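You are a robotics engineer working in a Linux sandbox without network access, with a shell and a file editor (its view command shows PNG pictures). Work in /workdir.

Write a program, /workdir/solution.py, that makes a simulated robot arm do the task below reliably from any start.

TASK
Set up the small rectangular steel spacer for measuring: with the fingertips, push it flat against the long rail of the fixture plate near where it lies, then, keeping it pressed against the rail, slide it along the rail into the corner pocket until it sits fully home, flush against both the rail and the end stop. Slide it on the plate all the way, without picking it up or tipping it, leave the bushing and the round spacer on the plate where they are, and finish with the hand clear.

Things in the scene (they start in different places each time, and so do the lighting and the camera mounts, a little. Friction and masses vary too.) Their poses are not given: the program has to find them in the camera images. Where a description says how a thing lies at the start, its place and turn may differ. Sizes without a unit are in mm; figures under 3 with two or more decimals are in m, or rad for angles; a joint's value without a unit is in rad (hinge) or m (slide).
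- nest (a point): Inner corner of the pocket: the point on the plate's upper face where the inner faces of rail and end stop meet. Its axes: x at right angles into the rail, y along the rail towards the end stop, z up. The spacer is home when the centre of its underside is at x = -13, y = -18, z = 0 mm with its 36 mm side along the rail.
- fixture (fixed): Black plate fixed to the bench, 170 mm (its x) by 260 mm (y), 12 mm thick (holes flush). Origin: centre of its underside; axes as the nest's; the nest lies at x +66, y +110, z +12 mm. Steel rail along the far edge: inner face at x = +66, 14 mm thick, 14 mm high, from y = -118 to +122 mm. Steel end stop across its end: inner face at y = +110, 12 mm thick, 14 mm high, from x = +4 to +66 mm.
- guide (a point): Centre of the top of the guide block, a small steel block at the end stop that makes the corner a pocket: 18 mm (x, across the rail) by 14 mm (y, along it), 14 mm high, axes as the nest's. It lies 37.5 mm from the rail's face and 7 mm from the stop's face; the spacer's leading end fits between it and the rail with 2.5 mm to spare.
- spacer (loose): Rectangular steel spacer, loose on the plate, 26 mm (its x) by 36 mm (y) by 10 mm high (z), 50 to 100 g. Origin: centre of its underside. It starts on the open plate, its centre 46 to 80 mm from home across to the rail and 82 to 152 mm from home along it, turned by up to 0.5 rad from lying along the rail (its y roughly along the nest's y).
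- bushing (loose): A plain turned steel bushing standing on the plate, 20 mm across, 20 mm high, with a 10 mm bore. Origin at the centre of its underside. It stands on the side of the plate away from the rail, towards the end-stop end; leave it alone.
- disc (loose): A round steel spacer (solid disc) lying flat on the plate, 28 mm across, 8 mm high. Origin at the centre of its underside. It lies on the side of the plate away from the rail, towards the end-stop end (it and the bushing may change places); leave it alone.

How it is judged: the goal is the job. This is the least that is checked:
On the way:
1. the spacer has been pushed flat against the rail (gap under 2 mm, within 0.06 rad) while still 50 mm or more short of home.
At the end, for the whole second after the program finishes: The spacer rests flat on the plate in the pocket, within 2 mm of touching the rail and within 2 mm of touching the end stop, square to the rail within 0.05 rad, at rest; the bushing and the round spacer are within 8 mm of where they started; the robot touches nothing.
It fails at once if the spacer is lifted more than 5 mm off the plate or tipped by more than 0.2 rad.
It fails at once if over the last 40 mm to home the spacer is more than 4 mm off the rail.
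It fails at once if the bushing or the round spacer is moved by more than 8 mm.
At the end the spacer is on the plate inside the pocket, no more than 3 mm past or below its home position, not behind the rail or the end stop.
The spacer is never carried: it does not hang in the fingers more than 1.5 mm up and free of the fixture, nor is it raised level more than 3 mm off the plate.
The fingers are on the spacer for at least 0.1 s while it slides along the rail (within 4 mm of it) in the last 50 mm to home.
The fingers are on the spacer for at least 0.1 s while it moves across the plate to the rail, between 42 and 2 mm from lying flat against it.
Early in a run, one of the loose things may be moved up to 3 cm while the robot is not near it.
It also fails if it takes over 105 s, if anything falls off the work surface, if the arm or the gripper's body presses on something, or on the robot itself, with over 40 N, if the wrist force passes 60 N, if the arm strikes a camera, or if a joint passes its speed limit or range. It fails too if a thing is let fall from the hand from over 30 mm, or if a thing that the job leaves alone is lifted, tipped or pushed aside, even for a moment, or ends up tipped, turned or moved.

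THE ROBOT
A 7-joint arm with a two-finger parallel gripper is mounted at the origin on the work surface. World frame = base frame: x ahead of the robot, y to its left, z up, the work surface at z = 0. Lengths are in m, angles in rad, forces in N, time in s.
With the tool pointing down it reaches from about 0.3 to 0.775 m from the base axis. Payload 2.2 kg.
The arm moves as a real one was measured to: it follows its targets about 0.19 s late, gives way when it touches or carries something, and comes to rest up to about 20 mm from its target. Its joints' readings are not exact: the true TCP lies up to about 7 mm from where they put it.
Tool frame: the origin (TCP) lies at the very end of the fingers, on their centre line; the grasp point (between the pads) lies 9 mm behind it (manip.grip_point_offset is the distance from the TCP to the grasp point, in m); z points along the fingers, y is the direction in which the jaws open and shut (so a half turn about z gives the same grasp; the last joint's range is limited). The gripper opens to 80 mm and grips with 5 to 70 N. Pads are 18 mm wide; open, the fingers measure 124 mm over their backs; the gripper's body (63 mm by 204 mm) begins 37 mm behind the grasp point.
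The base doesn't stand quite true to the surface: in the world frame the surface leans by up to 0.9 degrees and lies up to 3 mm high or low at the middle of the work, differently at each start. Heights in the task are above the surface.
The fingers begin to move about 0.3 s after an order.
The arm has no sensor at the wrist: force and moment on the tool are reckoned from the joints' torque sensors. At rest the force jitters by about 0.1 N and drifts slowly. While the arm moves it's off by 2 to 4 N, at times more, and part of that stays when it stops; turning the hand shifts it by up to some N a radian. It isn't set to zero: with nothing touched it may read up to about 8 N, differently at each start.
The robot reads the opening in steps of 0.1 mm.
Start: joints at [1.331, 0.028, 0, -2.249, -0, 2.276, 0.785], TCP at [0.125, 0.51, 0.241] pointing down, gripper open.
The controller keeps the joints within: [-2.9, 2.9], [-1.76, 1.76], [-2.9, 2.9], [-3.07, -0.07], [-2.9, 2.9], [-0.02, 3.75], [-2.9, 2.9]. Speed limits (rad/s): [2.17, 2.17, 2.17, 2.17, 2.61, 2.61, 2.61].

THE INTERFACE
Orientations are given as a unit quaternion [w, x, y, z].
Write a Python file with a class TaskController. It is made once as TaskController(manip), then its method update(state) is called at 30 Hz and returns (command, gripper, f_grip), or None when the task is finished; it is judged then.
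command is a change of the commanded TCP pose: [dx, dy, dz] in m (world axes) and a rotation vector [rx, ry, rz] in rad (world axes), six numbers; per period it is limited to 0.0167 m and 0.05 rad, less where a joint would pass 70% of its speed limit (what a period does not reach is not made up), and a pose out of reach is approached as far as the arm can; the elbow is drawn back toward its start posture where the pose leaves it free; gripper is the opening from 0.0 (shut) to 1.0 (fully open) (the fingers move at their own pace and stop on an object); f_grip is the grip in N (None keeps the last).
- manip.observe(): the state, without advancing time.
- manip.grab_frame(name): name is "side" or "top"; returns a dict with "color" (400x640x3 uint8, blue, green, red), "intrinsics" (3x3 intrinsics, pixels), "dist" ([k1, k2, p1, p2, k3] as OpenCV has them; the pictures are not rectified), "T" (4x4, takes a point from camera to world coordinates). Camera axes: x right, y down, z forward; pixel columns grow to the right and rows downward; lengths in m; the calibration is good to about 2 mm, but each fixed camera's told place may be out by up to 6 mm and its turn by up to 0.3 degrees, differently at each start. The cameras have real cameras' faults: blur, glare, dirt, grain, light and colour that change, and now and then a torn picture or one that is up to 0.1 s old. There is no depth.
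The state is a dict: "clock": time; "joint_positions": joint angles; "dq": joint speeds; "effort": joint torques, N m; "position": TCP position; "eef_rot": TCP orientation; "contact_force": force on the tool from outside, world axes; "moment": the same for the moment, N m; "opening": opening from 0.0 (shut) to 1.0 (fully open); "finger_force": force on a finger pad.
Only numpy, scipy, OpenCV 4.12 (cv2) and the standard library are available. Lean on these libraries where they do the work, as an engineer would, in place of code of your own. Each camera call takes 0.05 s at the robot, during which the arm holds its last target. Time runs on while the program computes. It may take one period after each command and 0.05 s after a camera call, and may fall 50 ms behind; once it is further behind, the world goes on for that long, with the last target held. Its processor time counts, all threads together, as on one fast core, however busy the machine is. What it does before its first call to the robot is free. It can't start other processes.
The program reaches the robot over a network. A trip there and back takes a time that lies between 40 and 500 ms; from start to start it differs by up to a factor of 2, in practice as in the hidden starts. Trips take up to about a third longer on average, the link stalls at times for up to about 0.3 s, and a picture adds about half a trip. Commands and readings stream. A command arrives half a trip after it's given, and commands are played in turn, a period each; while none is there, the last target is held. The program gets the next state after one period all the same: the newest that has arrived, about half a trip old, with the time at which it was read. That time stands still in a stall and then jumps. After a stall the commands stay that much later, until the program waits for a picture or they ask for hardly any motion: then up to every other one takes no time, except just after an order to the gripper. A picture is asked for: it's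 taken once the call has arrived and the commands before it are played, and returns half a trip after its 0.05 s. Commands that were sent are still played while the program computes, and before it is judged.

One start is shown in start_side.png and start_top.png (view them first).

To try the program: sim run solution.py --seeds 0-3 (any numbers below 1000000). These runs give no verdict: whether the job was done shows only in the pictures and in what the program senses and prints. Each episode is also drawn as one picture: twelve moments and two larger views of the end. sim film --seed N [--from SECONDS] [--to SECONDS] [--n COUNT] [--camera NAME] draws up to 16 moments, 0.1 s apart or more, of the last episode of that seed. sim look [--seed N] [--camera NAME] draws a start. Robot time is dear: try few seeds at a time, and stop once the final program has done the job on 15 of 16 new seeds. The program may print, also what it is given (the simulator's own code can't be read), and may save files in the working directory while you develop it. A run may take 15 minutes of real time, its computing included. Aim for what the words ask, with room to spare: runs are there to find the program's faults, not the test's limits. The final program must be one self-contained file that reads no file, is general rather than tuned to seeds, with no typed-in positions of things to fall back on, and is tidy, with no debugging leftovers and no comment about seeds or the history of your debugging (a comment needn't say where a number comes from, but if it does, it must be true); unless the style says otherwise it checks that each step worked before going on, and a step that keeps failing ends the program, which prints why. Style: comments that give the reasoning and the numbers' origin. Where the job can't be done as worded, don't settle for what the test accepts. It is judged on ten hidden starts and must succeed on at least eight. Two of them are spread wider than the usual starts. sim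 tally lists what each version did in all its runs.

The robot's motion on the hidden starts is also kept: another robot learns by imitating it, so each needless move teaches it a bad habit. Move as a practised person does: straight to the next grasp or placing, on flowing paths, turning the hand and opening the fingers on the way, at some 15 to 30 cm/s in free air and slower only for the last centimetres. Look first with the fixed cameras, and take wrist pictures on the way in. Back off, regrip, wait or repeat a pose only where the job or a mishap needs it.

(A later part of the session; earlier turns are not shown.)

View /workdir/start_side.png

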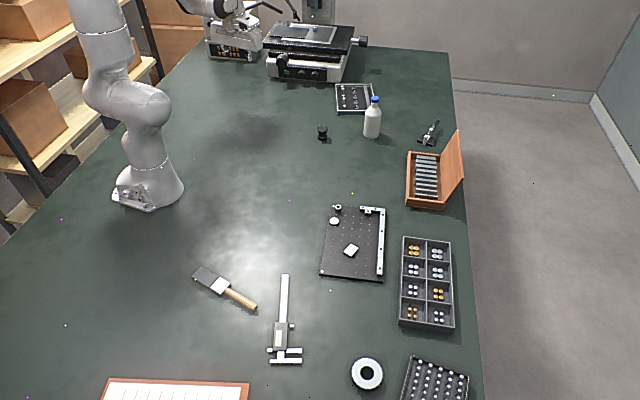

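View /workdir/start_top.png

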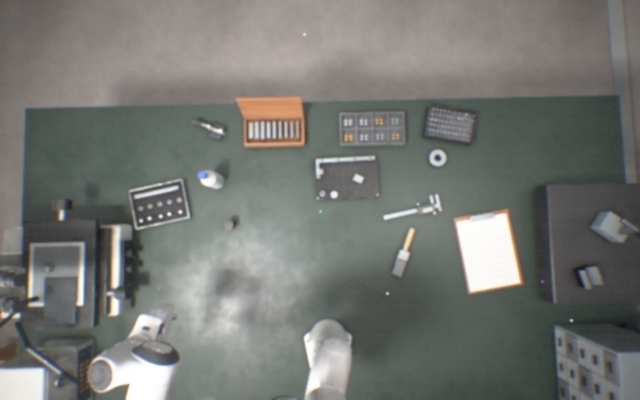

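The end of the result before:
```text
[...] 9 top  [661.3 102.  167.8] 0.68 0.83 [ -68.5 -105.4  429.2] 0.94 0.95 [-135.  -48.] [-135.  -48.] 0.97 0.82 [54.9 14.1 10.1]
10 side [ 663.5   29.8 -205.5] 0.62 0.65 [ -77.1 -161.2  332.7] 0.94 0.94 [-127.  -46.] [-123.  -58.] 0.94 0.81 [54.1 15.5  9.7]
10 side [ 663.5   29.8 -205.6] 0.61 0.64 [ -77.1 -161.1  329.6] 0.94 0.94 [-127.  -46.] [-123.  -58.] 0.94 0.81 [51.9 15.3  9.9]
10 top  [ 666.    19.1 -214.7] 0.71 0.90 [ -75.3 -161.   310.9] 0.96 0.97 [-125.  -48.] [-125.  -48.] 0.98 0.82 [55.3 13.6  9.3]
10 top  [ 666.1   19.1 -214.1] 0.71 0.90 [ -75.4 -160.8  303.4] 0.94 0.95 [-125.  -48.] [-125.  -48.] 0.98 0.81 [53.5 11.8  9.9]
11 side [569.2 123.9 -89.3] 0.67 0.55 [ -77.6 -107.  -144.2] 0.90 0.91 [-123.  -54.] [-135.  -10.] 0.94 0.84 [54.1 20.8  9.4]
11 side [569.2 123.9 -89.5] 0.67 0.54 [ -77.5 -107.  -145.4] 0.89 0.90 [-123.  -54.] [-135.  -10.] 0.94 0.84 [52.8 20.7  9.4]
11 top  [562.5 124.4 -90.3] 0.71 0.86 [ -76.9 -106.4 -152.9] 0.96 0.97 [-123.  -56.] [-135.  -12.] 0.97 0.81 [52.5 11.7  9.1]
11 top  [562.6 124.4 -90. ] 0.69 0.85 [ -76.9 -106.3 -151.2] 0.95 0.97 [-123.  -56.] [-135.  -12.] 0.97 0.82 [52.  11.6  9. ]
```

```bash
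cd /workdir; cat vis.py > ex1.py; cat >> ex1.py <<'E'
import pickle,time
def R_of(q): return Rotation.from_quat(q,scalar_first=True)
def down(yaw):
    return Rotation.from_euler('z',yaw)*Rotation.from_euler('x',np.pi)
class TaskController:
    def __init__(s,m):
        s.m=m; s.st=m.observe(); s.p=s.st['position'].copy(); s.R=R_of(s.st['eef_rot']); s.log=[]; s.g=s.run(); s.fr=[]; s.tag=''
    def update(s,st):
        s.st=st; s.log.append((s.tag,s.p.copy(),s.R.as_quat(scalar_first=True),st))
        r=next(s.g,None)
        if r is None: pickle.dump((s.log,s.fr,s.n),open('/workdir/d/e%d.pkl'%time.time_ns(),'wb')); return None
        p,R=r; c=np.r_[p-s.p,(R*s.R.inv()).as_rotvec()]; s.p=p.copy(); s.R=R
        return c,0.17,20
    def mv(s,p,R,T,lin=False):
        p0,R0=s.p.copy(),s.R; rv=(R*R0.inv()).as_rotvec(); n=int(T*30)
        for i in range(1,n+1):
            u=i/n; u=u if lin else u*u*(3-2*u)
            yield p0+(p-p0)*u,Rotation.from_rotvec(rv*u)*R0
    def w(s,T): yield from s.mv(s.p,s.R,T)
    def look(s,c):
        f=s.m.grab_frame(c); f['name']=c; s.fr.append(f); v=View(f)
        if c not in s.nn: s.nn[c]=fit_fixture(v,search_fixture(v)[0])[0]
        sp=find_spacer(v,s.nn[c]); print(c,round(s.st['clock'],1),np.round(sp[0]*1e3),round(sp[1],2),np.round(find_rounds(v,s.nn[c])[0]*1e3)); return sp[0]
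    def run(s):
        s.nn={}
        s.look('side')
        for i in range(5):
            sp=s.look('top'); yield from s.w(0.6)
        n=s.n=(s.nn['top']+s.nn['side'])/2
        xy=from_frame(n,sp[:2]+[-0.035,0]); R=down(n[2])
        s.tag='go'; yield from s.mv(np.r_[xy,0.12],R,2.8); s.tag='hover'; yield from s.w(1.5)
        s.look('side'); s.look('top')
        xy=from_frame(n,[-0.06,-0.215])
        s.tag='down'; yield from s.mv(np.r_[xy,0.045],R,1.2); yield from s.w(1.5)
        s.tag='touch'; f0=s.st['contact_force'][2]
        while s.st['contact_force'][2]-f0<8 and s.p[2]>-0.03: yield s.p-[0,0,0.0005],R
        s.tag='rest'; yield from s.w(1)
        s.tag='up'; yield from s.mv(s.p+[0,0,0.03],R,2,True); yield from s.w(1)
        s.tag='x'; yield from s.mv(s.p+[-0.05,0,0],R,1.5,True); yield from s.w(1)
        yield from s.mv(s.p+[0.05,0,0],R,1.5,True); yield from s.w(1)
        s.tag='y'; yield from s.mv(s.p+[0,-0.05,0],R,1.5,True); yield from s.w(1)
        s.tag='rot'; yield from s.mv(s.p,down(n[2]+0.8),1); yield from s.w(1)
        s.look('side')
E
sim run ex1.py --seeds 0-3
cat > pl.py <<'E'
import pickle,glob,sys,cv2,numpy as np
from scipy.spatial.transform import Rotation as Ro
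def plot(t,ys,title,W=1800,H=210,tags=None):
    im=np.full((H,W,3),255,'u1'); ys=np.array(ys); lo,hi=ys.min(),ys.max(); hi+=1e-6
    X=lambda t_:((t_-t[0])/(t[-1]-t[0])*(W-60)+50); Y=lambda y:(H-10-(y-lo)/(hi-lo)*(H-30))
    st=10**np.floor(np.log10((hi-lo)/2)); st*=5 if (hi-lo)/st>14 else 2 if (hi-lo)/st>8 else 1
    for v in np.arange(np.ceil(lo/st)*st,hi,st):
        cv2.line(im,(50,int(Y(v))),(W,int(Y(v))),(220,)*3); cv2.putText(im,'%g'%round(v,3),(2,int(Y(v))+4),0,.4,0)
    for v in np.arange(np.ceil(t[0]),t[-1]): cv2.line(im,(int(X(v)),0),(int(X(v)),H),(235,)*3); cv2.putText(im,'%d'%v,(int(X(v)),H-2),0,.35,0)
    if tags:
        for i in range(1,len(t)):
            if tags[i]!=tags[i-1]: cv2.line(im,(int(X(t[i])),0),(int(X(t[i])),H),(150,)*3); cv2.putText(im,tags[i],(int(X(t[i])),26),0,.4,0)
    for k,c in zip(range(ys.shape[1]),[(0,0,255),(0,160,0),(255,0,0),(0,0,0)]): cv2.polylines(im,[np.c_[X(t),Y(ys[:,k])].astype('i4')],False,c,1,cv2.LINE_AA)
    cv2.putText(im,title,(60,12),0,.5,0); return im
if __name__=='__main__':
  ims=[]
  for f in sorted(glob.glob('d/e*.pkl'))[int(sys.argv[1]):int(sys.argv[2])]:
    log=pickle.load(open(f,'rb'))[0]; log=[l for l in log if l[0]]
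    t=np.array([l[3]['clock'] for l in log]); tg=[l[0] for l in log]
    ims+=[plot(t,[np.clip((l[3]['position']-l[1])*1e3,-25,25) for l in log],'pos-cmd',tags=tg),plot(t,[np.r_[l[3]['contact_force']] for l in log],'F',tags=tg),
      plot(t,[np.clip((Ro.from_quat(l[3]['eef_rot'],scalar_first=True)*Ro.from_quat(l[2],scalar_first=True).inv()).as_rotvec(),-.06,.06) for l in log],'rot err',tags=tg)]
  cv2.imwrite('pics/p.png',np.vstack(ims))
E
python3 pl.py 0 2; ls pics
```

View /workdir/pics/p.png

```text
seed 0: ran (31.02 s, 0.13 s of it while the program computed)
  peaks (forces smoothed over 0.04 s; joint_speed as a share of its limit): {'wrist_N': 16.19, 'joint_speed': 0.38}
  printed:
    side 0.0 [-72. -98. 120.] 0.57 [-129.    6.]
    top 0.0 [ -65. -108.  245.] 0.96 [-127.    0.]
    top 1.3 [ -65. -108.  252.] 0.96 [-127.    0.]
    top 2.2 [ -65. -108.  242.] 0.96 [-127.    0.]
    top 3.2 [ -65. -108.  242.] 0.96 [-127.    0.]
    top 4.1 [ -65. -108.  244.] 0.96 [-127.    0.]
    side 9.3 [ -70. -101.  125.] 0.65 [-129.    6.]
    top 9.3 [-112. -201. 1554.] 0.57 [-113.   -2.]
    side 29.1 [-72. -99. 143.] 0.64 [-129.    6.]
seed 1: ran (30.65 s, 0.13 s of it while the program computed)
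  peaks (forces smoothed over 0.04 s; joint_speed as a share of its limit): {'wrist_N': 9.67, 'joint_speed': 0.38}
  printed:
    side 0.0 [ -73. -110. -154.] 0.94 [-131.  -50.]
    top 0.0 [ -73. -110. -124.] 0.96 [-129.  -52.]
    top 1.3 [ -73. -110. -122.] 0.96 [-129.  -52.]
    top 2.3 [ -73. -110. -124.] 0.96 [-129.  -52.]
    top 3.2 [ -73. -110. -120.] 0.96 [-129.  -52.]
    top 4.2 [ -73. -110. -123.] 0.96 [-129.  -52.]
    side 9.5 [ -73. -110. -173.] 0.91 [-131.  -50.]
    top 9.5 [ -88. -161. -830.] 0.63 [-91. -92.]
    side 28.9 [ -38. -155.  562.] 0.43 [-139.   -6.]
seed 2: ran (31.61 s, 0.11 s of it while the program computed)
  peaks (forces smoothed over 0.04 s; joint_speed as a share of its limit): {'wrist_N': 11.98, 'joint_speed': 0.37}
  printed:
    side 0.0 [ -76. -123.   37.] 0.92 [-129.  -12.]
    top 0.0 [ -77. -123.   39.] 0.95 [-131.  -12.]
    top 1.4 [ -77. -123.   35.] 0.96 [-131.  -12.]
    top 2.4 [ -77. -122.    2.] 0.95 [-131.  -12.]
    top 3.5 [ -77. -122.   45.] 0.96 [-131.  -12.]
    top 4.5 [ -77. -122.   14.] 0.95 [-129.  -12.]
    side 9.8 [ -76. -123.   38.] 0.92 [ -77. -110.]
    top 9.8 [-124. -137.  984.] 0.72 [-103.  -14.]
    side 29.7 [  -93.  -113. -1425.] 0.22 [-103. -110.]
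seed 3: ran (31.16 s, 0.09 s of it while the program computed)
  peaks (forces smoothed over 0.04 s; joint_speed as a share of its limit): {'wrist_N': 13.05, 'joint_speed': 0.38}
  printed:
    side 0.0 [ -89. -139. -346.] 0.95 [-119.  -12.]
    top 0.0 [ -91. -141. -325.] 0.95 [-121.  -12.]
    top 1.2 [ -91. -141. -323.] 0.95 [-121.  -12.]
    top 2.2 [ -91. -141. -325.] 0.95 [-121.  -12.]
    top 3.1 [ -91. -141. -325.] 0.96 [-121.  -12.]
    top 4.1 [ -91. -141. -328.] 0.96 [-121.  -12.]
    side 9.3 [ -89. -139. -343.] 0.94 [-119.  -12.]
    top 9.3 [ -87. -174. -377.] 0.83 [-99. -46.]
    side 29.4 [ -87. -132. 1278.] 0.38 [-97.   4.]
seed 0 drawn, picture: /workdir/pics/film_16_0.png
seed 1 drawn, picture: /workdir/pics/film_16_1.png
seed 2 drawn, picture: /workdir/pics/film_16_2.png
seed 3 drawn, picture: /workdir/pics/film_16_3.png
4 run
film_16_0.png
film_16_1.png
film_16_2.png
film_16_3.png
p.png
r0.png
r1.png
```

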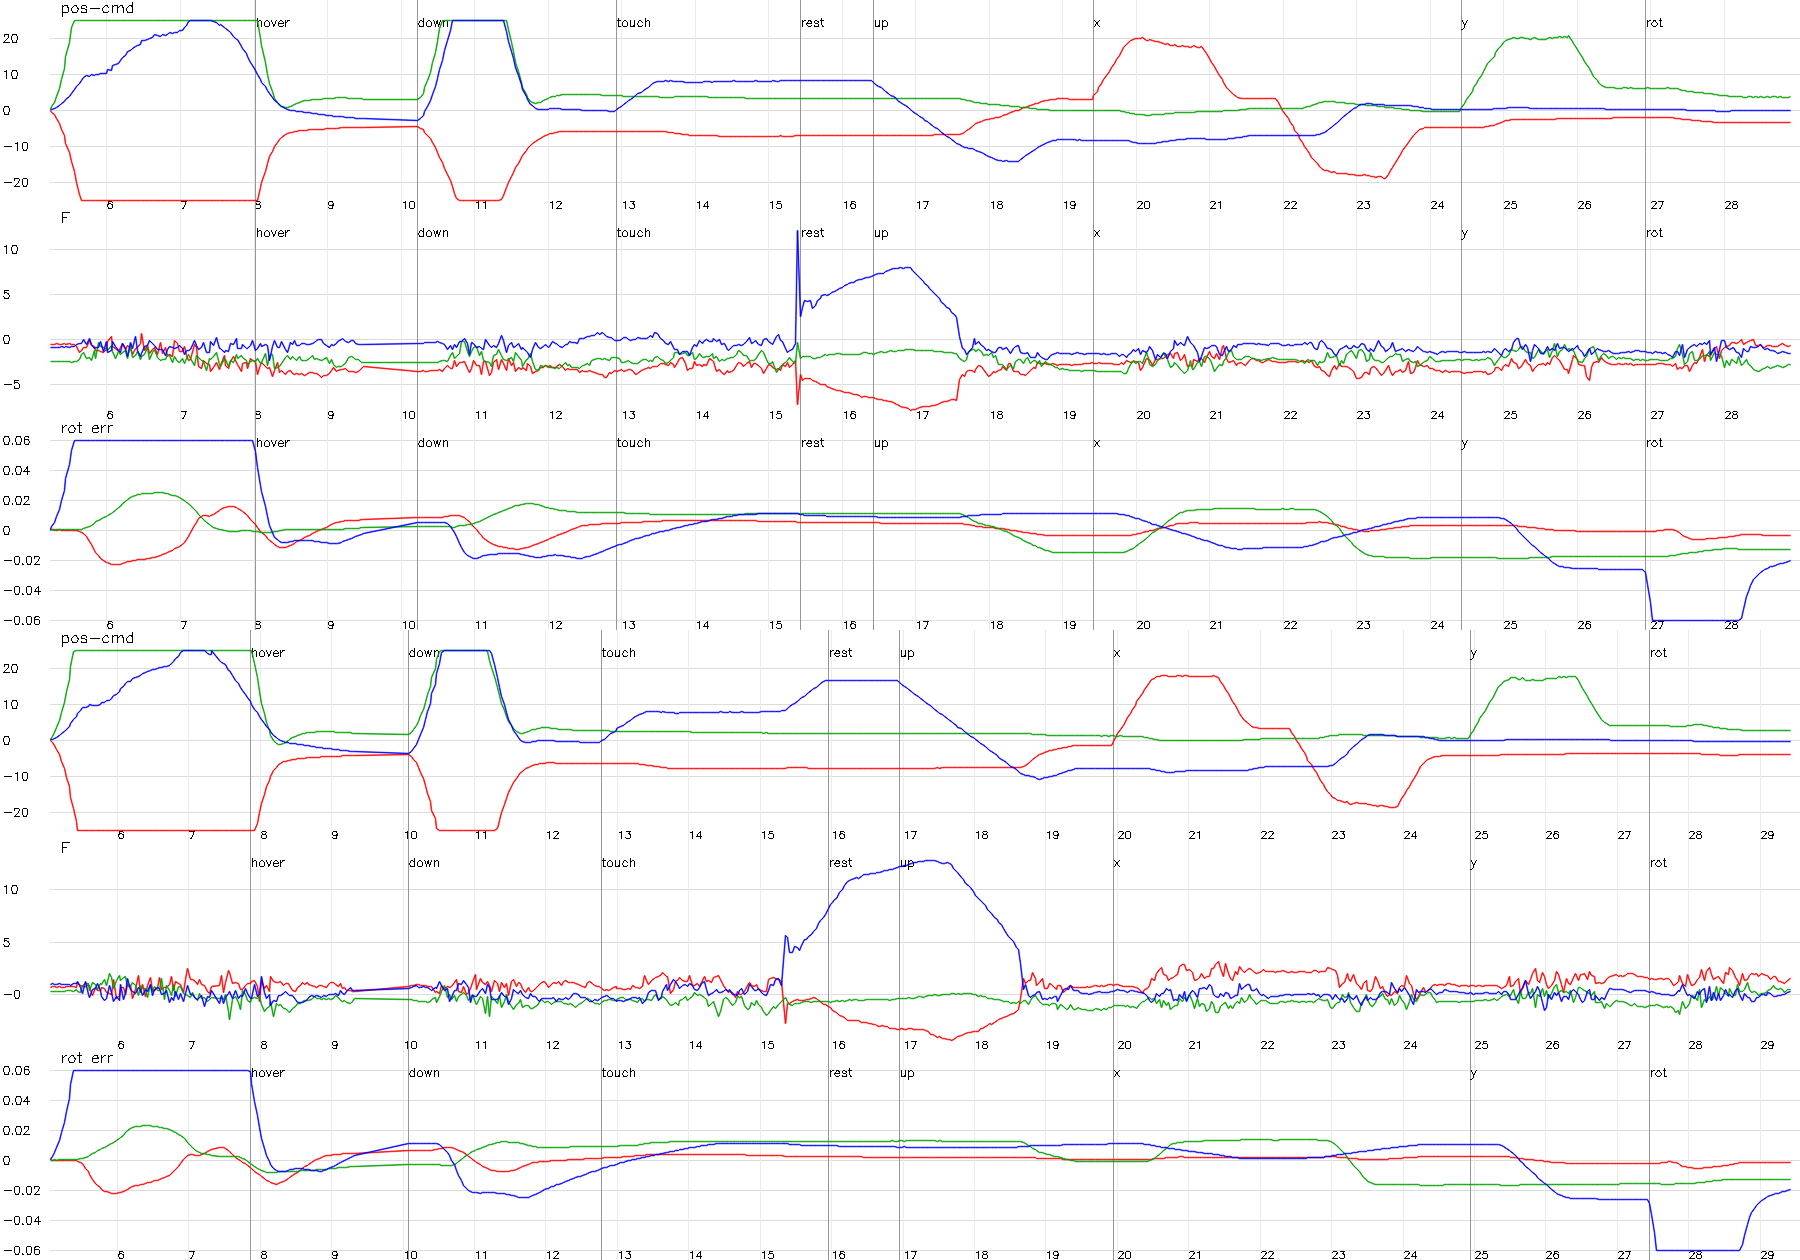

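```bash
cd /workdir; cat > kin.py <<'E'
import numpy as np
from scipy.spatial.transform import Rotation as Ro
DH=[(0,.333,0),(0,0,-np.pi/2),(0,.316,np.pi/2),(.0825,0,np.pi/2),(-.0825,.384,-np.pi/2),(0,0,np.pi/2),(.088,0,np.pi/2)]
def fk(q,L=0.107+0.1122):
    T=np.eye(4); Z=[];O=[]
    for (a,d,al),t in zip(DH,q):
        ca,sa,c,s=np.cos(al),np.sin(al),np.cos(t),np.sin(t)
        T=T@np.array([[c,-s,0,a],[s*ca,c*ca,-sa,-d*sa],[s*sa,c*sa,ca,d*ca],[0,0,0,1]]); Z.append(T[:3,2]);O.append(T[:3,3])
    p=T[:3,3]+T[:3,2]*L; Z=np.array(Z);O=np.array(O)
    return p,T[:3,:3]@Ro.from_euler('z',-np.pi/4).as_matrix(),np.vstack([np.cross(Z,p-O).T,Z.T])
E
cat > j.py <<'E'
from kin import *; from pl import *
np.set_printoptions(precision=4,suppress=True,linewidth=200)
log=pickle.load(open(sorted(glob.glob('d/e*.pkl'))[0],'rb'))[0]; log=[l for l in log if l[0]]
for l in log[::150]:
    p,R,J=fk(l[3]['joint_positions']); print(p-l[3]['position'],(Ro.from_matrix(R)*Ro.from_quat(l[3]['eef_rot'],scalar_first=True).inv()).as_rotvec(),l[3]['joint_positions'])
t=np.array([l[3]['clock'] for l in log]); tg=[l[0] for l in log]
D=[]
for l in log:
    p,R,J=fk(l[3]['joint_positions']); e=np.r_[l[1]-l[3]['position'],(Ro.from_quat(l[2],scalar_first=True)*Ro.from_quat(l[3]['eef_rot'],scalar_first=True).inv()).as_rotvec()]
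    D.append(np.linalg.pinv(J)@e)
D=np.clip(D,-.06,.06); dq=np.clip([l[3]['dq'] for l in log],-.1,.1)
cv2.imwrite('pics/p.png',np.vstack([plot(t,np.c_[D[:,j],dq[:,j]],'j%d err red, dq green'%(j+1),tags=tg,H=180) for j in range(7)]))
print(np.diff(t)[:100])
E
python3 j.py
```

View /workdir/pics/p.png

View /workdir/pics/film_16_1.png

```text
[ 0. -0. -0.] [0. 0. 0.] [ 1.3309  0.0301  0.0001 -2.2493 -0.      2.2763  0.7854]
[-0. -0.  0.] [ 0. -0.  0.] [ 0.0621  0.2311 -0.2412 -2.3983  0.1189  2.6154  0.5516]
[-0. -0. -0.] [ 0. -0.  0.] [-0.2776  0.5782 -0.0471 -2.143   0.0644  2.708   0.4248]
[-0. -0.  0.] [ 0. -0.  0.] [-0.3213  0.5006 -0.0277 -2.2376  0.032   2.7234  0.4415]
[ 0. -0. -0.] [-0.  0.  0.] [-0.3759  0.5482 -0.0075 -2.1194  0.0221  2.6843  0.4332]
[0.025  0.0417 0.025  0.0333 0.0333 0.0334 0.025  0.05   0.025  0.0416 0.025  0.0417 0.0333 0.025  0.0334 0.0416 0.025  0.0417 0.025  0.0333 0.0334 0.0333 0.0417 0.0166 0.05   0.0167 0.0417 0.0416
 0.025  0.0334 0.0333 0.025  0.0417 0.0333 0.0333 0.0334 0.0416 0.0167 0.0417 0.0333 0.0333 0.0334 0.025  0.0416 0.0417 0.025  0.0417 0.0333 0.025  0.0417 0.0333 0.0333 0.025  0.0417 0.025  0.0333
 0.025  0.0334 0.05   0.025  0.0333 0.0333 0.0334 0.0333 0.0417 0.0166 0.0417 0.0333 0.0417 0.025  0.0417 0.025  0.0333 0.0333 0.0417 0.0333 0.0167 0.05   0.025  0.0417 0.025  0.0416 0.025  0.0334
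 0.0333 0.0417 0.0166 0.0417 0.0333 0.0334 0.0333 0.0333 0.0334 0.0333 0.025  0.05   0.025  0.0417 0.025  0.0333]
```

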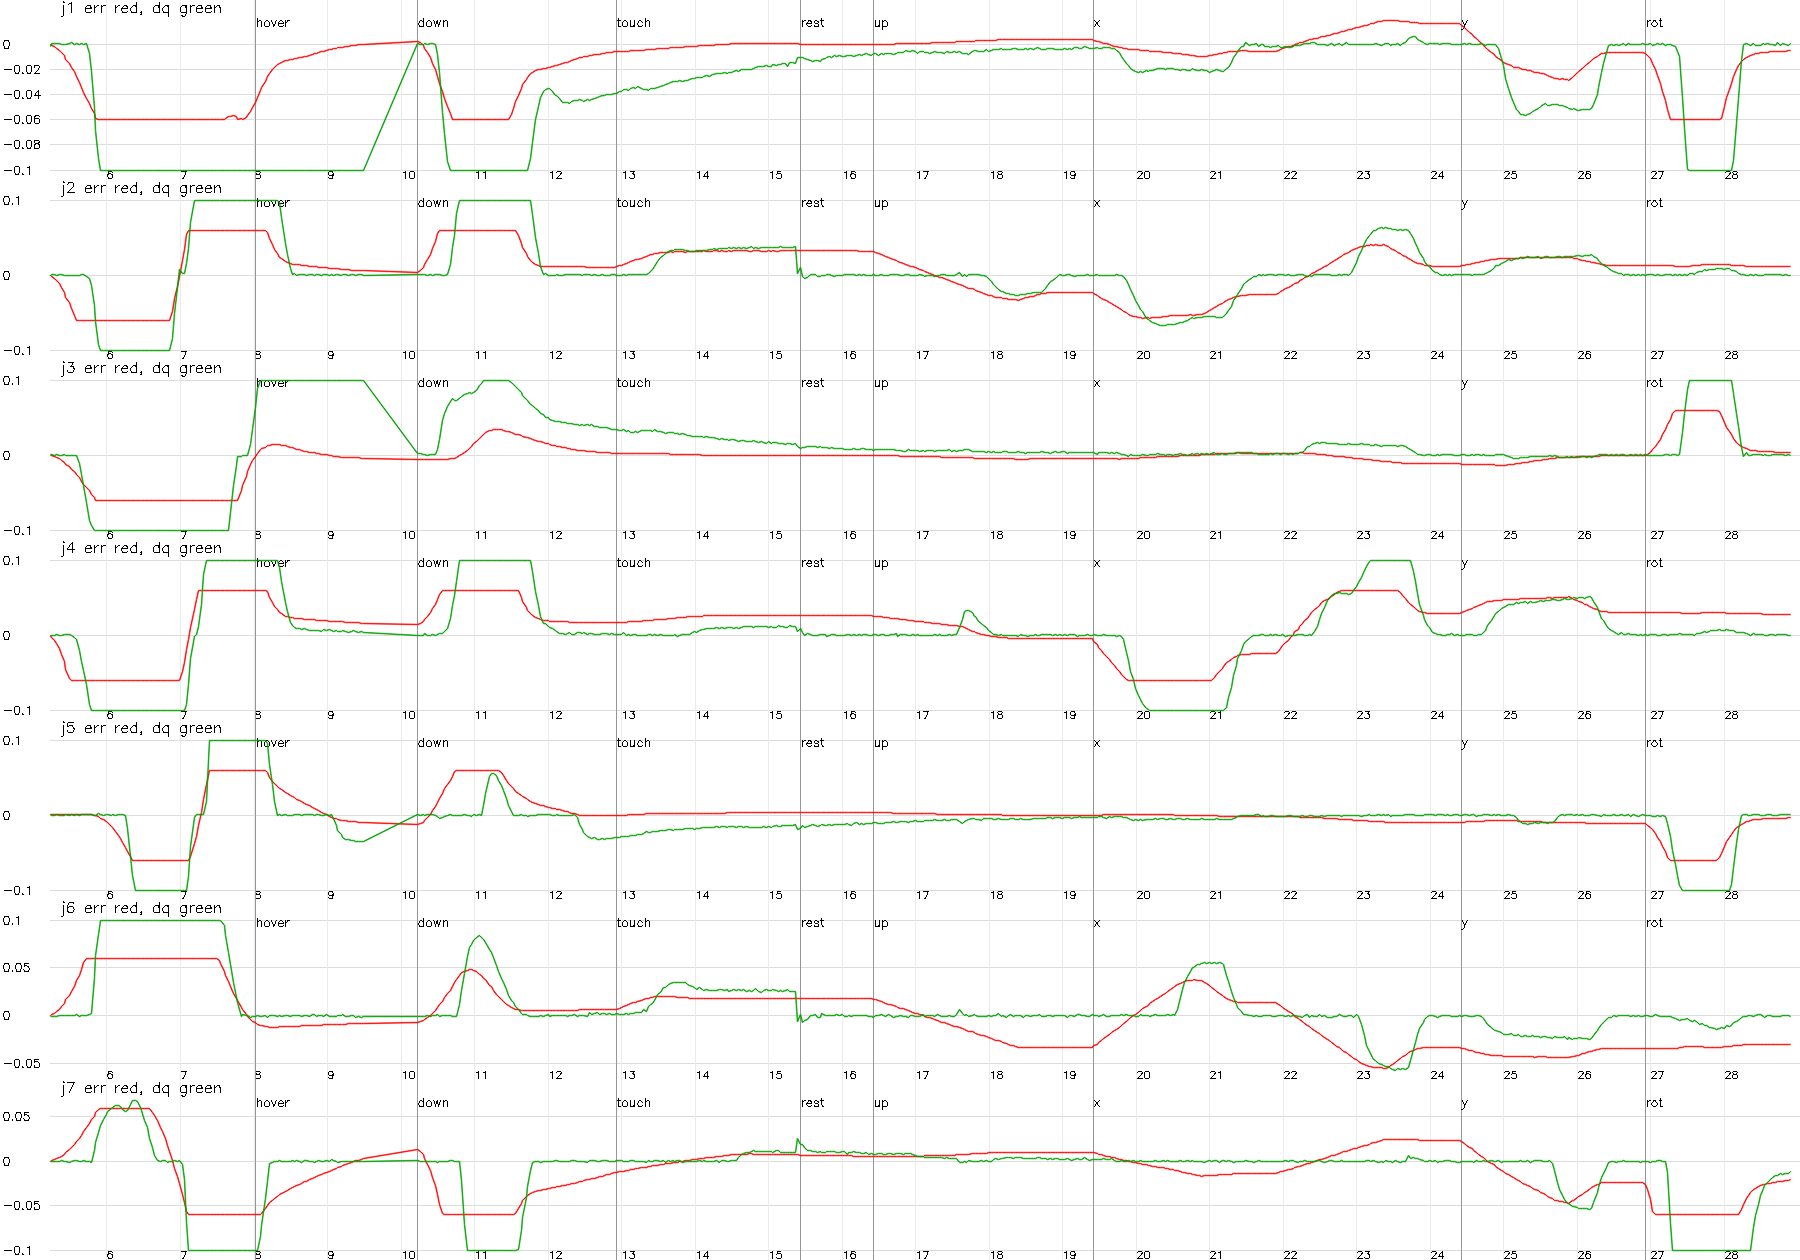

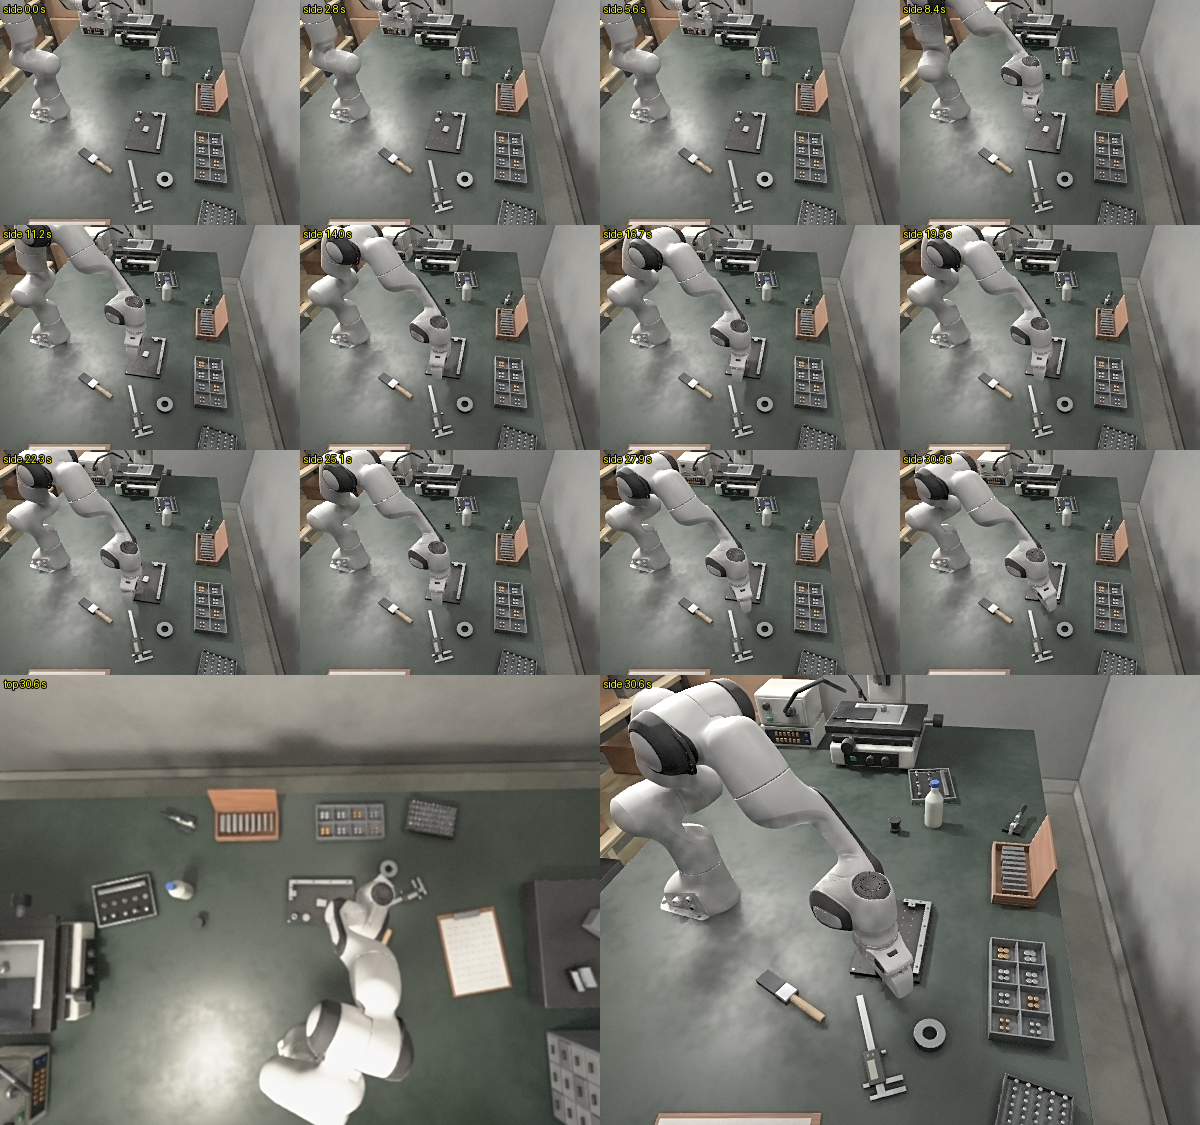

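```bash
cd /workdir; cat > idn.py <<'E'
from kin import *; from pl import *
from scipy.optimize import least_squares
np.set_printoptions(precision=3,suppress=True,linewidth=200)
Q0=np.array([1.331,0.028,0,-2.249,0,2.276,0.785])
def ik(log,k):
    q=log[0][3]['joint_positions'].copy(); out=[]
    for l in log:
        R=Ro.from_quat(l[2],scalar_first=True)
        for it in range(2):
            p,Rq,J=fk(q); e=np.r_[l[1]-p,(R*Ro.from_matrix(Rq).inv()).as_rotvec()]; Ji=np.linalg.pinv(J)
            q=q+Ji@e+(it==0)*k*(np.eye(7)-Ji@J)@(Q0-q)
        out.append(q)
    return np.array(out)
if __name__=='__main__':
  log=pickle.load(open(sorted(glob.glob('d/e*.pkl'))[0],'rb'))[0]
  q=np.array([l[3]['joint_positions'] for l in log]); t=np.array([l[3]['clock'] for l in log])
  cv2.imwrite('pics/p.png',np.vstack([plot(t,np.c_[q[:,j],np.array([ik(log,k)[:,j] for k in (0.01,0.02,0.05)]).T],'q',H=500) for j in (2,)]))
E
python3 idn.py
```

View /workdir/pics/p.png

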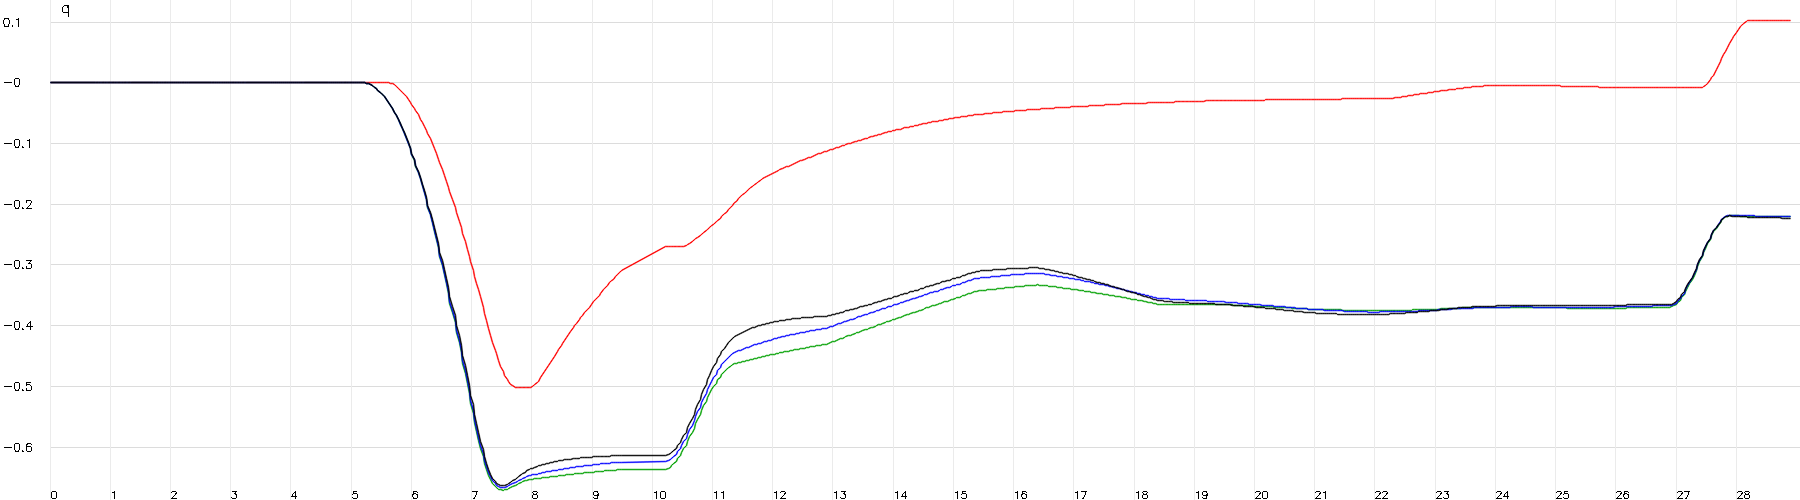

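```bash
cd /workdir; cat > idn.py <<'E'
from kin import *; from pl import *
from scipy.optimize import least_squares
np.set_printoptions(precision=3,suppress=True,linewidth=200)
def ik(log,k):
    q=log[0][3]['joint_positions'].copy(); out=[]
    for l in log:
        R=Ro.from_quat(l[2],scalar_first=True)
        for it in range(2):
            p,Rq,J=fk(q); e=np.r_[l[1]-p,(R*Ro.from_matrix(Rq).inv()).as_rotvec()]; Ji=np.linalg.pinv(J)
            q=q+Ji@e-(it==0)*k*(np.eye(7)-Ji@J)[2]*q[2]
        out.append(q)
    return np.array(out)
if __name__=='__main__':
  log=pickle.load(open(sorted(glob.glob('d/e*.pkl'))[0],'rb'))[0]
  q=np.array([l[3]['joint_positions'] for l in log]); t=np.array([l[3]['clock'] for l in log])
  cv2.imwrite('pics/p.png',np.vstack([plot(t,np.c_[q[:,j],np.array([ik(log,k)[:,j] for k in (0.025,0.0333,0.04)]).T],'q',H=500) for j in (2,)]))
  D=[]
  for f in sorted(glob.glob('d/e*.pkl')):
    log=pickle.load(open(f,'rb'))[0]; qd=ik(log,1/30)
    g=lambda k:np.array([l[3][k] for l in log]); q,dq,t=g('joint_positions'),g('dq'),g('clock')
    tg=np.array([l[0] for l in log]); F=g('contact_force')
    sel=np.isin(tg,['down','touch','x','y','rot']); sel&=np.abs(F[:,2]-np.median(F[:,2]))<2.5; sel[np.argmax(tg=='down'):][:25]=False
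    # commands are evenly spaced: use a smooth clock
    i=np.arange(len(t)); m=i>np.argmax(tg=='down')+10; tc=i/30+np.median((t-i/30)[m])
    D.append((tc,qd,t[sel],q[sel],dq[sel],np.array([fk(x,0.107)[2] for x in q[sel]]),np.array([fk(x)[2] for x in q[sel]])))
  Kq=np.array([40,30,50,25,35,25,10.]);Dq=np.array([4,6,5,5,3,2,1.])
  for w in (5,6):
   def res(x):
    r=[]
    for n,d in enumerate(D):
        tc,qd,t,q,dq=d[:5]; J=d[w]
        e=np.array([np.interp(t-x[n],tc,qd[:,j]) for j in range(7)]).T-q
        Kx=np.repeat(x[4:6],3); Dx=np.repeat(x[6:8],3)
        tau=Kq*e+np.einsum('nij,ni->nj',J,Kx*np.einsum('nij,nj->ni',J,e)-Dx*np.einsum('nij,nj->ni',J,dq))-x[22:29]*dq
        r.append(((tau-x[8:15]*np.sign(dq)-x[15:22])*(np.abs(dq)>0.008)*(np.abs(dq).max(1)<0.25)[:,None]))
    return np.vstack(r)
   x0=np.r_[[.2]*4,400,15,37,2,np.ones(7)*.5,np.zeros(7),Dq]
   s=least_squares(lambda x:res(x).ravel(),x0,loss='soft_l1',f_scale=0.1,x_scale='jac'); x=s.x; r=res(x)
   print(w,s.cost,x[:8],'\nf',x[8:15],'\nb',x[15:22],'\nD',x[22:],'\nrms',np.sqrt((r**2).sum(0)/(r!=0).sum(0)))
E
python3 idn.py
```

View /workdir/pics/p.png

```text
5 31.79732057362572 [  0.34    0.328   0.397   0.325 146.275  10.341  -7.832  -1.06 ] 
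f [ 2.728  0.881 -0.308  0.659  4.761  0.65   0.345] 
b [ 2.105 -0.456  0.186  0.198  4.361 -0.222 -0.04 ] 
D [11.664  3.308 40.94   4.935 17.228  1.449  2.824] 
rms [0.363 0.09  0.303 0.087 0.264 0.042 0.068]
6 31.547908765420804 [  0.335   0.326   0.392   0.317 108.585   5.125  -4.918  -1.294] 
f [-4.304  0.757  0.142  0.71   0.568  0.652  0.257] 
b [-4.899 -0.396 -0.242  0.152  0.134 -0.164 -0.005] 
D [11.438  2.647 40.28   4.538 15.04  -0.678  2.681] 
rms [0.381 0.081 0.292 0.088 0.25  0.049 0.059]
```

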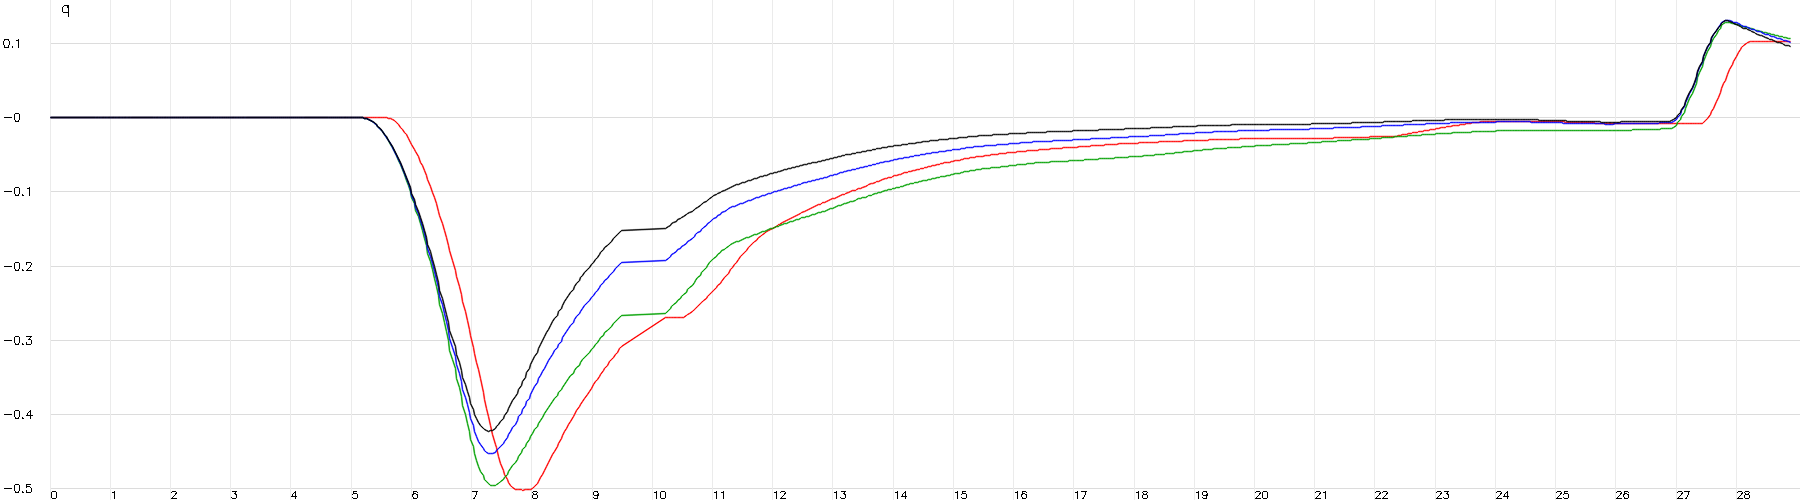

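```bash
cd /workdir; python3 - <<'E'
s=open('ex1.py').read(); s=s[:s.index("    def run(s):")]+'''    def run(s):
        s.nn={}; s.look('side'); sp=s.look('top')
        n=s.n=(s.nn['top']+s.nn['side'])/2
        c=np.r_[from_frame(n,[-0.05,-0.1]),0.085]; R=down(n[2]); rg=np.random.default_rng(int(n[0]*1e6))
        s.tag='go'; yield from s.mv(c+[0,0,0.03],R,2.6); s.tag='hover'; yield from s.w(0.5); s.look('side')
        s.tag='x'
        for i in range(14):
            yield from s.mv(c+rg.uniform(-1,1,3)*[.04,.04,.015],down(n[2]+rg.uniform(-.2,.7)*(i%4==3)),rg.uniform(.8,1.6)); yield from s.w(0.3)
        s.look('side')
'''
open('ex2.py','w').write(s)
E
sim run ex2.py --seeds 12-15 | grep -v drawn
cat > idn2.py <<'E'
from kin import *; from pl import *
from scipy.optimize import least_squares
np.set_printoptions(precision=3,suppress=True,linewidth=200)
def ik(log,k=1/30,cap=0.01):
    q=log[0][3]['joint_positions'].copy(); out=[]
    for l in log:
        R=Ro.from_quat(l[2],scalar_first=True)
        for it in range(2):
            p,Rq,J=fk(q); e=np.r_[l[1]-p,(R*Ro.from_matrix(Rq).inv()).as_rotvec()]; Ji=np.linalg.pinv(J)
            q=q+Ji@e-(it==0)*(np.eye(7)-Ji@J)[2]*np.clip(k*q[2],-cap,cap)
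        out.append(q)
    return np.array(out)
fs=sorted(glob.glob('d/e*.pkl'))
log=pickle.load(open(fs[5],'rb'))[0]
q=np.array([l[3]['joint_positions'] for l in log]); t=np.array([l[3]['clock'] for l in log])
ims=[plot(t,np.c_[q[:,2],np.array([ik(log,1/30,k)[:,2] for k in (0.005,0.0067,0.01)]).T],'q',H=500)]
cv2.imwrite('pics/p.png',np.vstack(ims))
E
python3 idn2.py
```

View /workdir/pics/p.png

```text
seed 12: ran (25.14 s, 0.13 s of it while the program computed)
  peaks (forces smoothed over 0.04 s; joint_speed as a share of its limit): {'wrist_N': 0.72, 'joint_speed': 0.38}
  printed:
    side 0.0 [ -81. -153. -397.] 0.95 [-131.  -54.]
    top 0.0 [ -81. -152. -400.] 0.95 [-131.  -54.]
    side 3.9 [ -81. -153. -395.] 0.96 [-131.  -60.]
    side 23.3 [ -81. -153. -387.] 0.96 [-133.  -56.]
seed 13: ran (27.82 s, 0.13 s of it while the program computed)
  peaks (forces smoothed over 0.04 s; joint_speed as a share of its limit): {'wrist_N': 1.07, 'joint_speed': 0.27}
  printed:
    side 0.0 [ -81. -143.  250.] 0.82 [-125.   -2.]
    top 0.0 [ -81. -142.  289.] 0.95 [-121.  -48.]
    side 4.2 [ -81. -142.  268.] 0.88 [-125.   -2.]
    side 25.8 [ -81. -142.  254.] 0.86 [-125.   -2.]
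seed 14: ran (29.15 s, 0.12 s of it while the program computed)
  peaks (forces smoothed over 0.04 s; joint_speed as a share of its limit): {'wrist_N': 1.03, 'joint_speed': 0.31}
  printed:
    side 0.0 [ -85. -148.  -80.] 0.92 [-127.  -56.]
    top 0.0 [ -86. -148. -166.] 0.96 [-129.  -56.]
    side 4.0 [ -85. -148.  -79.] 0.92 [-103.  -68.]
    side 27.2 [ -84. -148.  -62.] 0.77 [-99. -54.]
seed 15: ran (28.77 s, 0.12 s of it while the program computed)
  peaks (forces smoothed over 0.04 s; joint_speed as a share of its limit): {'wrist_N': 0.87, 'joint_speed': 0.24}
  printed:
    side 0.0 [ -73. -160. -150.] 0.95 [-123.  -46.]
    top 0.0 [ -74. -160. -131.] 0.94 [-125.  -48.]
    side 3.8 [ -73. -159. -140.] 0.94 [-115. -104.]
    side 27.1 [ -73. -159. -137.] 0.95 [-151.    2.]
4 run
```

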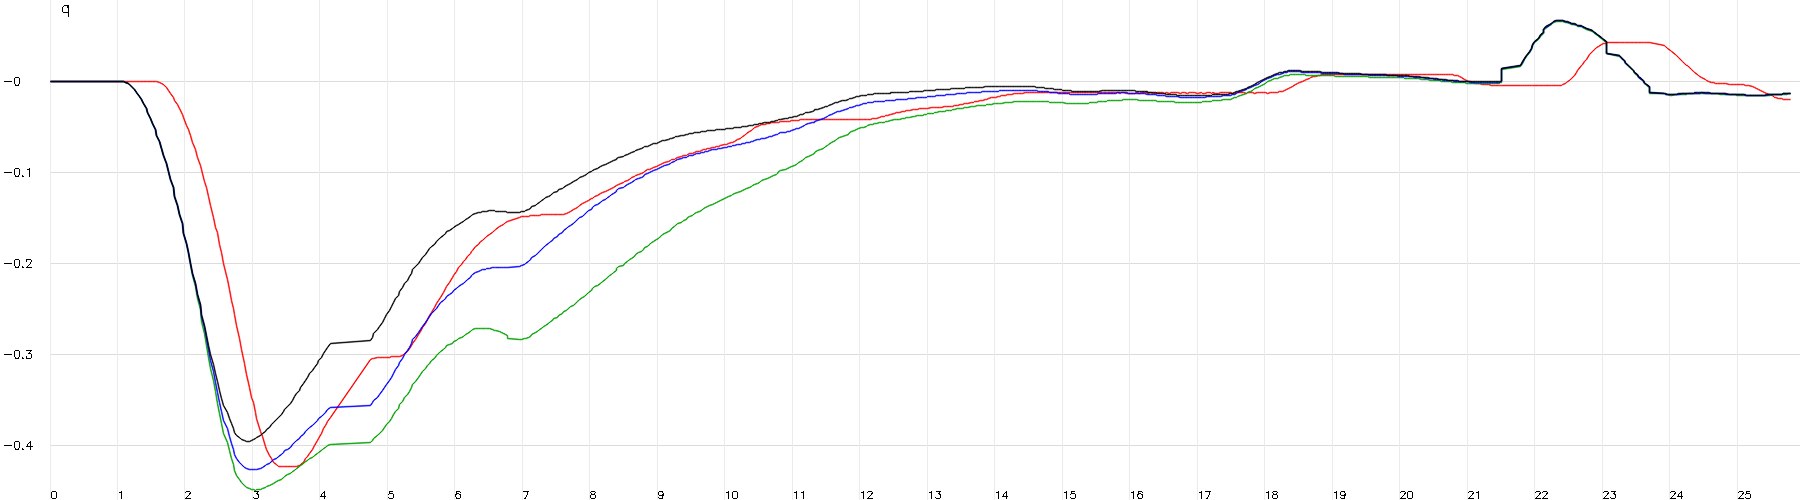

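```bash
cd /workdir; cat > idn3.py <<'E'
exec(open('idn2.py').read().split("fs=sorted")[0])
W=[];N=75
for f in sorted(glob.glob('d/e*.pkl')):
    log=pickle.load(open(f,'rb'))[0]; qd=ik(log)
    g=lambda k:np.array([l[3][k] for l in log]); q,t=g('joint_positions'),g('clock'); tg=np.array([l[0] for l in log])
    ok=np.isin(tg,['x','y','rot']); i=np.argmax(ok)+20
    while i+N<len(t):
        tt=t[i:i+N]; d=tt-np.arange(N)/30
        if np.ptp(d)<0.06:
            tu=np.median(d)+np.arange(N)/30; qq=np.array([np.interp(tu,t,q[:,j]) for j in range(7)]).T
            W.append((qd[i-30:i+N],qq,np.array([fk(x,0.107)[2] for x in qq]),np.array([fk(x)[2] for x in qq]))); i+=N
        else: i+=10
QD,Q,JF,JT=[np.array(x) for x in zip(*W)]; M=len(W); print(M)
Kq=np.array([40,30,50,25,35,25,10.]);Dq=np.array([4,6,5,5,3,2,1.])
def simu(x,dl,J):
    Kx=np.repeat(x[0:2],3);Dx=np.repeat(x[2:4],3);f=x[4:11];b=x[11:18]
    K=np.einsum('mnij,i,mnik->mnjk',J,Kx,J)+np.diag(Kq); D=np.einsum('mnij,i,mnik->mnjk',J,Dx,J)+np.diag(Dq*x[18])
    q=Q[:,0].copy(); v=np.zeros((M,7)); out=[q]; a=np.arange(M)
    for n in range(1,N):
        s=np.clip(30+n-dl*30,0,N+28); i=s.astype(int); u=(s-i)[:,None]; qd=QD[a,i]*(1-u)+QD[a,i+1]*u
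        A=D[:,n]+K[:,n]/30; tau=np.einsum('mjk,mk->mj',K[:,n],qd-q)-b
        for it in range(12):
            for j in range(7):
                r=tau[:,j]-(A[:,j]*v).sum(1)+A[:,j,j]*v[:,j]; v[:,j]=(r-np.clip(r,-f[j],f[j]))/A[:,j,j]
        q=q+v/30; out.append(q)
    e=np.stack(out,1)-Q
    return np.concatenate([np.einsum('mnij,mnj->mni',JT,e)*[1e3,1e3,1e3,100,100,100],e*50],-1)
for J in (JF,):
    x0=np.r_[600,15,37,2,.6,.9,.6,.8,.5,.6,.3,0,-.3,0,.1,0,-.15,0,1,np.ones(M)*.33]
    sp=np.zeros((M,N*13,19+M));sp[:,:,:19]=1
    for m in range(M): sp[m,:,19+m]=1
    s=least_squares(lambda x:simu(x[:19],x[19:],J).ravel(),x0,jac_sparsity=sp.reshape(-1,19+M),loss='soft_l1',x_scale=np.r_[100,3,5,.5,[.1]*15,[.03]*M],diff_step=None,max_nfev=40)
    x=s.x;r=simu(x[:19],x[19:],J); print(s.cost,x[:4],'\nf',x[4:11],'\nb',x[11:18],x[18],'\n',x[19:],'\n',r.std((0,1)),np.abs(r).max((0,1)),'\n',r[:,:,2].std(1))
E
time python3 idn3.py
```

```text
38
1707.6635529473938 [337.827  12.177   9.381   0.422] 
f [0.693 1.103 0.574 0.815 0.768 0.68  0.464] 
b [-0.261 -0.913 -0.042  0.553  0.117 -0.099 -0.084] 0.8215720816716687 
 [0.346 0.344 0.363 0.348 0.337 0.343 0.401 0.377 0.385 0.336 0.352 0.394 0.39  0.394 0.39  0.389 0.399 0.39  0.564 0.588 0.58  0.509 0.505 0.407 0.445 0.434 0.433 0.443 0.441 0.433 0.433 0.545 0.552
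 0.553 0.48  0.46  0.373 0.33 ] 
 [0.398 0.825 0.546 0.118 0.084 0.23  0.398 0.07  0.371 0.064 0.231 0.084 0.172] [2.509 6.559 2.387 0.647 0.308 1.666 1.805 0.322 1.693 0.478 0.768 0.355 0.751] 
 [0.197 0.208 0.059 0.205 0.248 0.035 0.339 0.255 0.076 0.264 0.078 0.131 0.474 0.562 0.446 0.72  0.264 0.74  0.692 0.187 0.313 0.381 0.278 0.268 0.152 0.356 0.4   0.383 0.123 0.333 0.448 0.723 0.64
 0.383 0.542 0.093 0.447 0.223]

real	0m23.286s
user	0m31.316s
sys	0m0.137s
```

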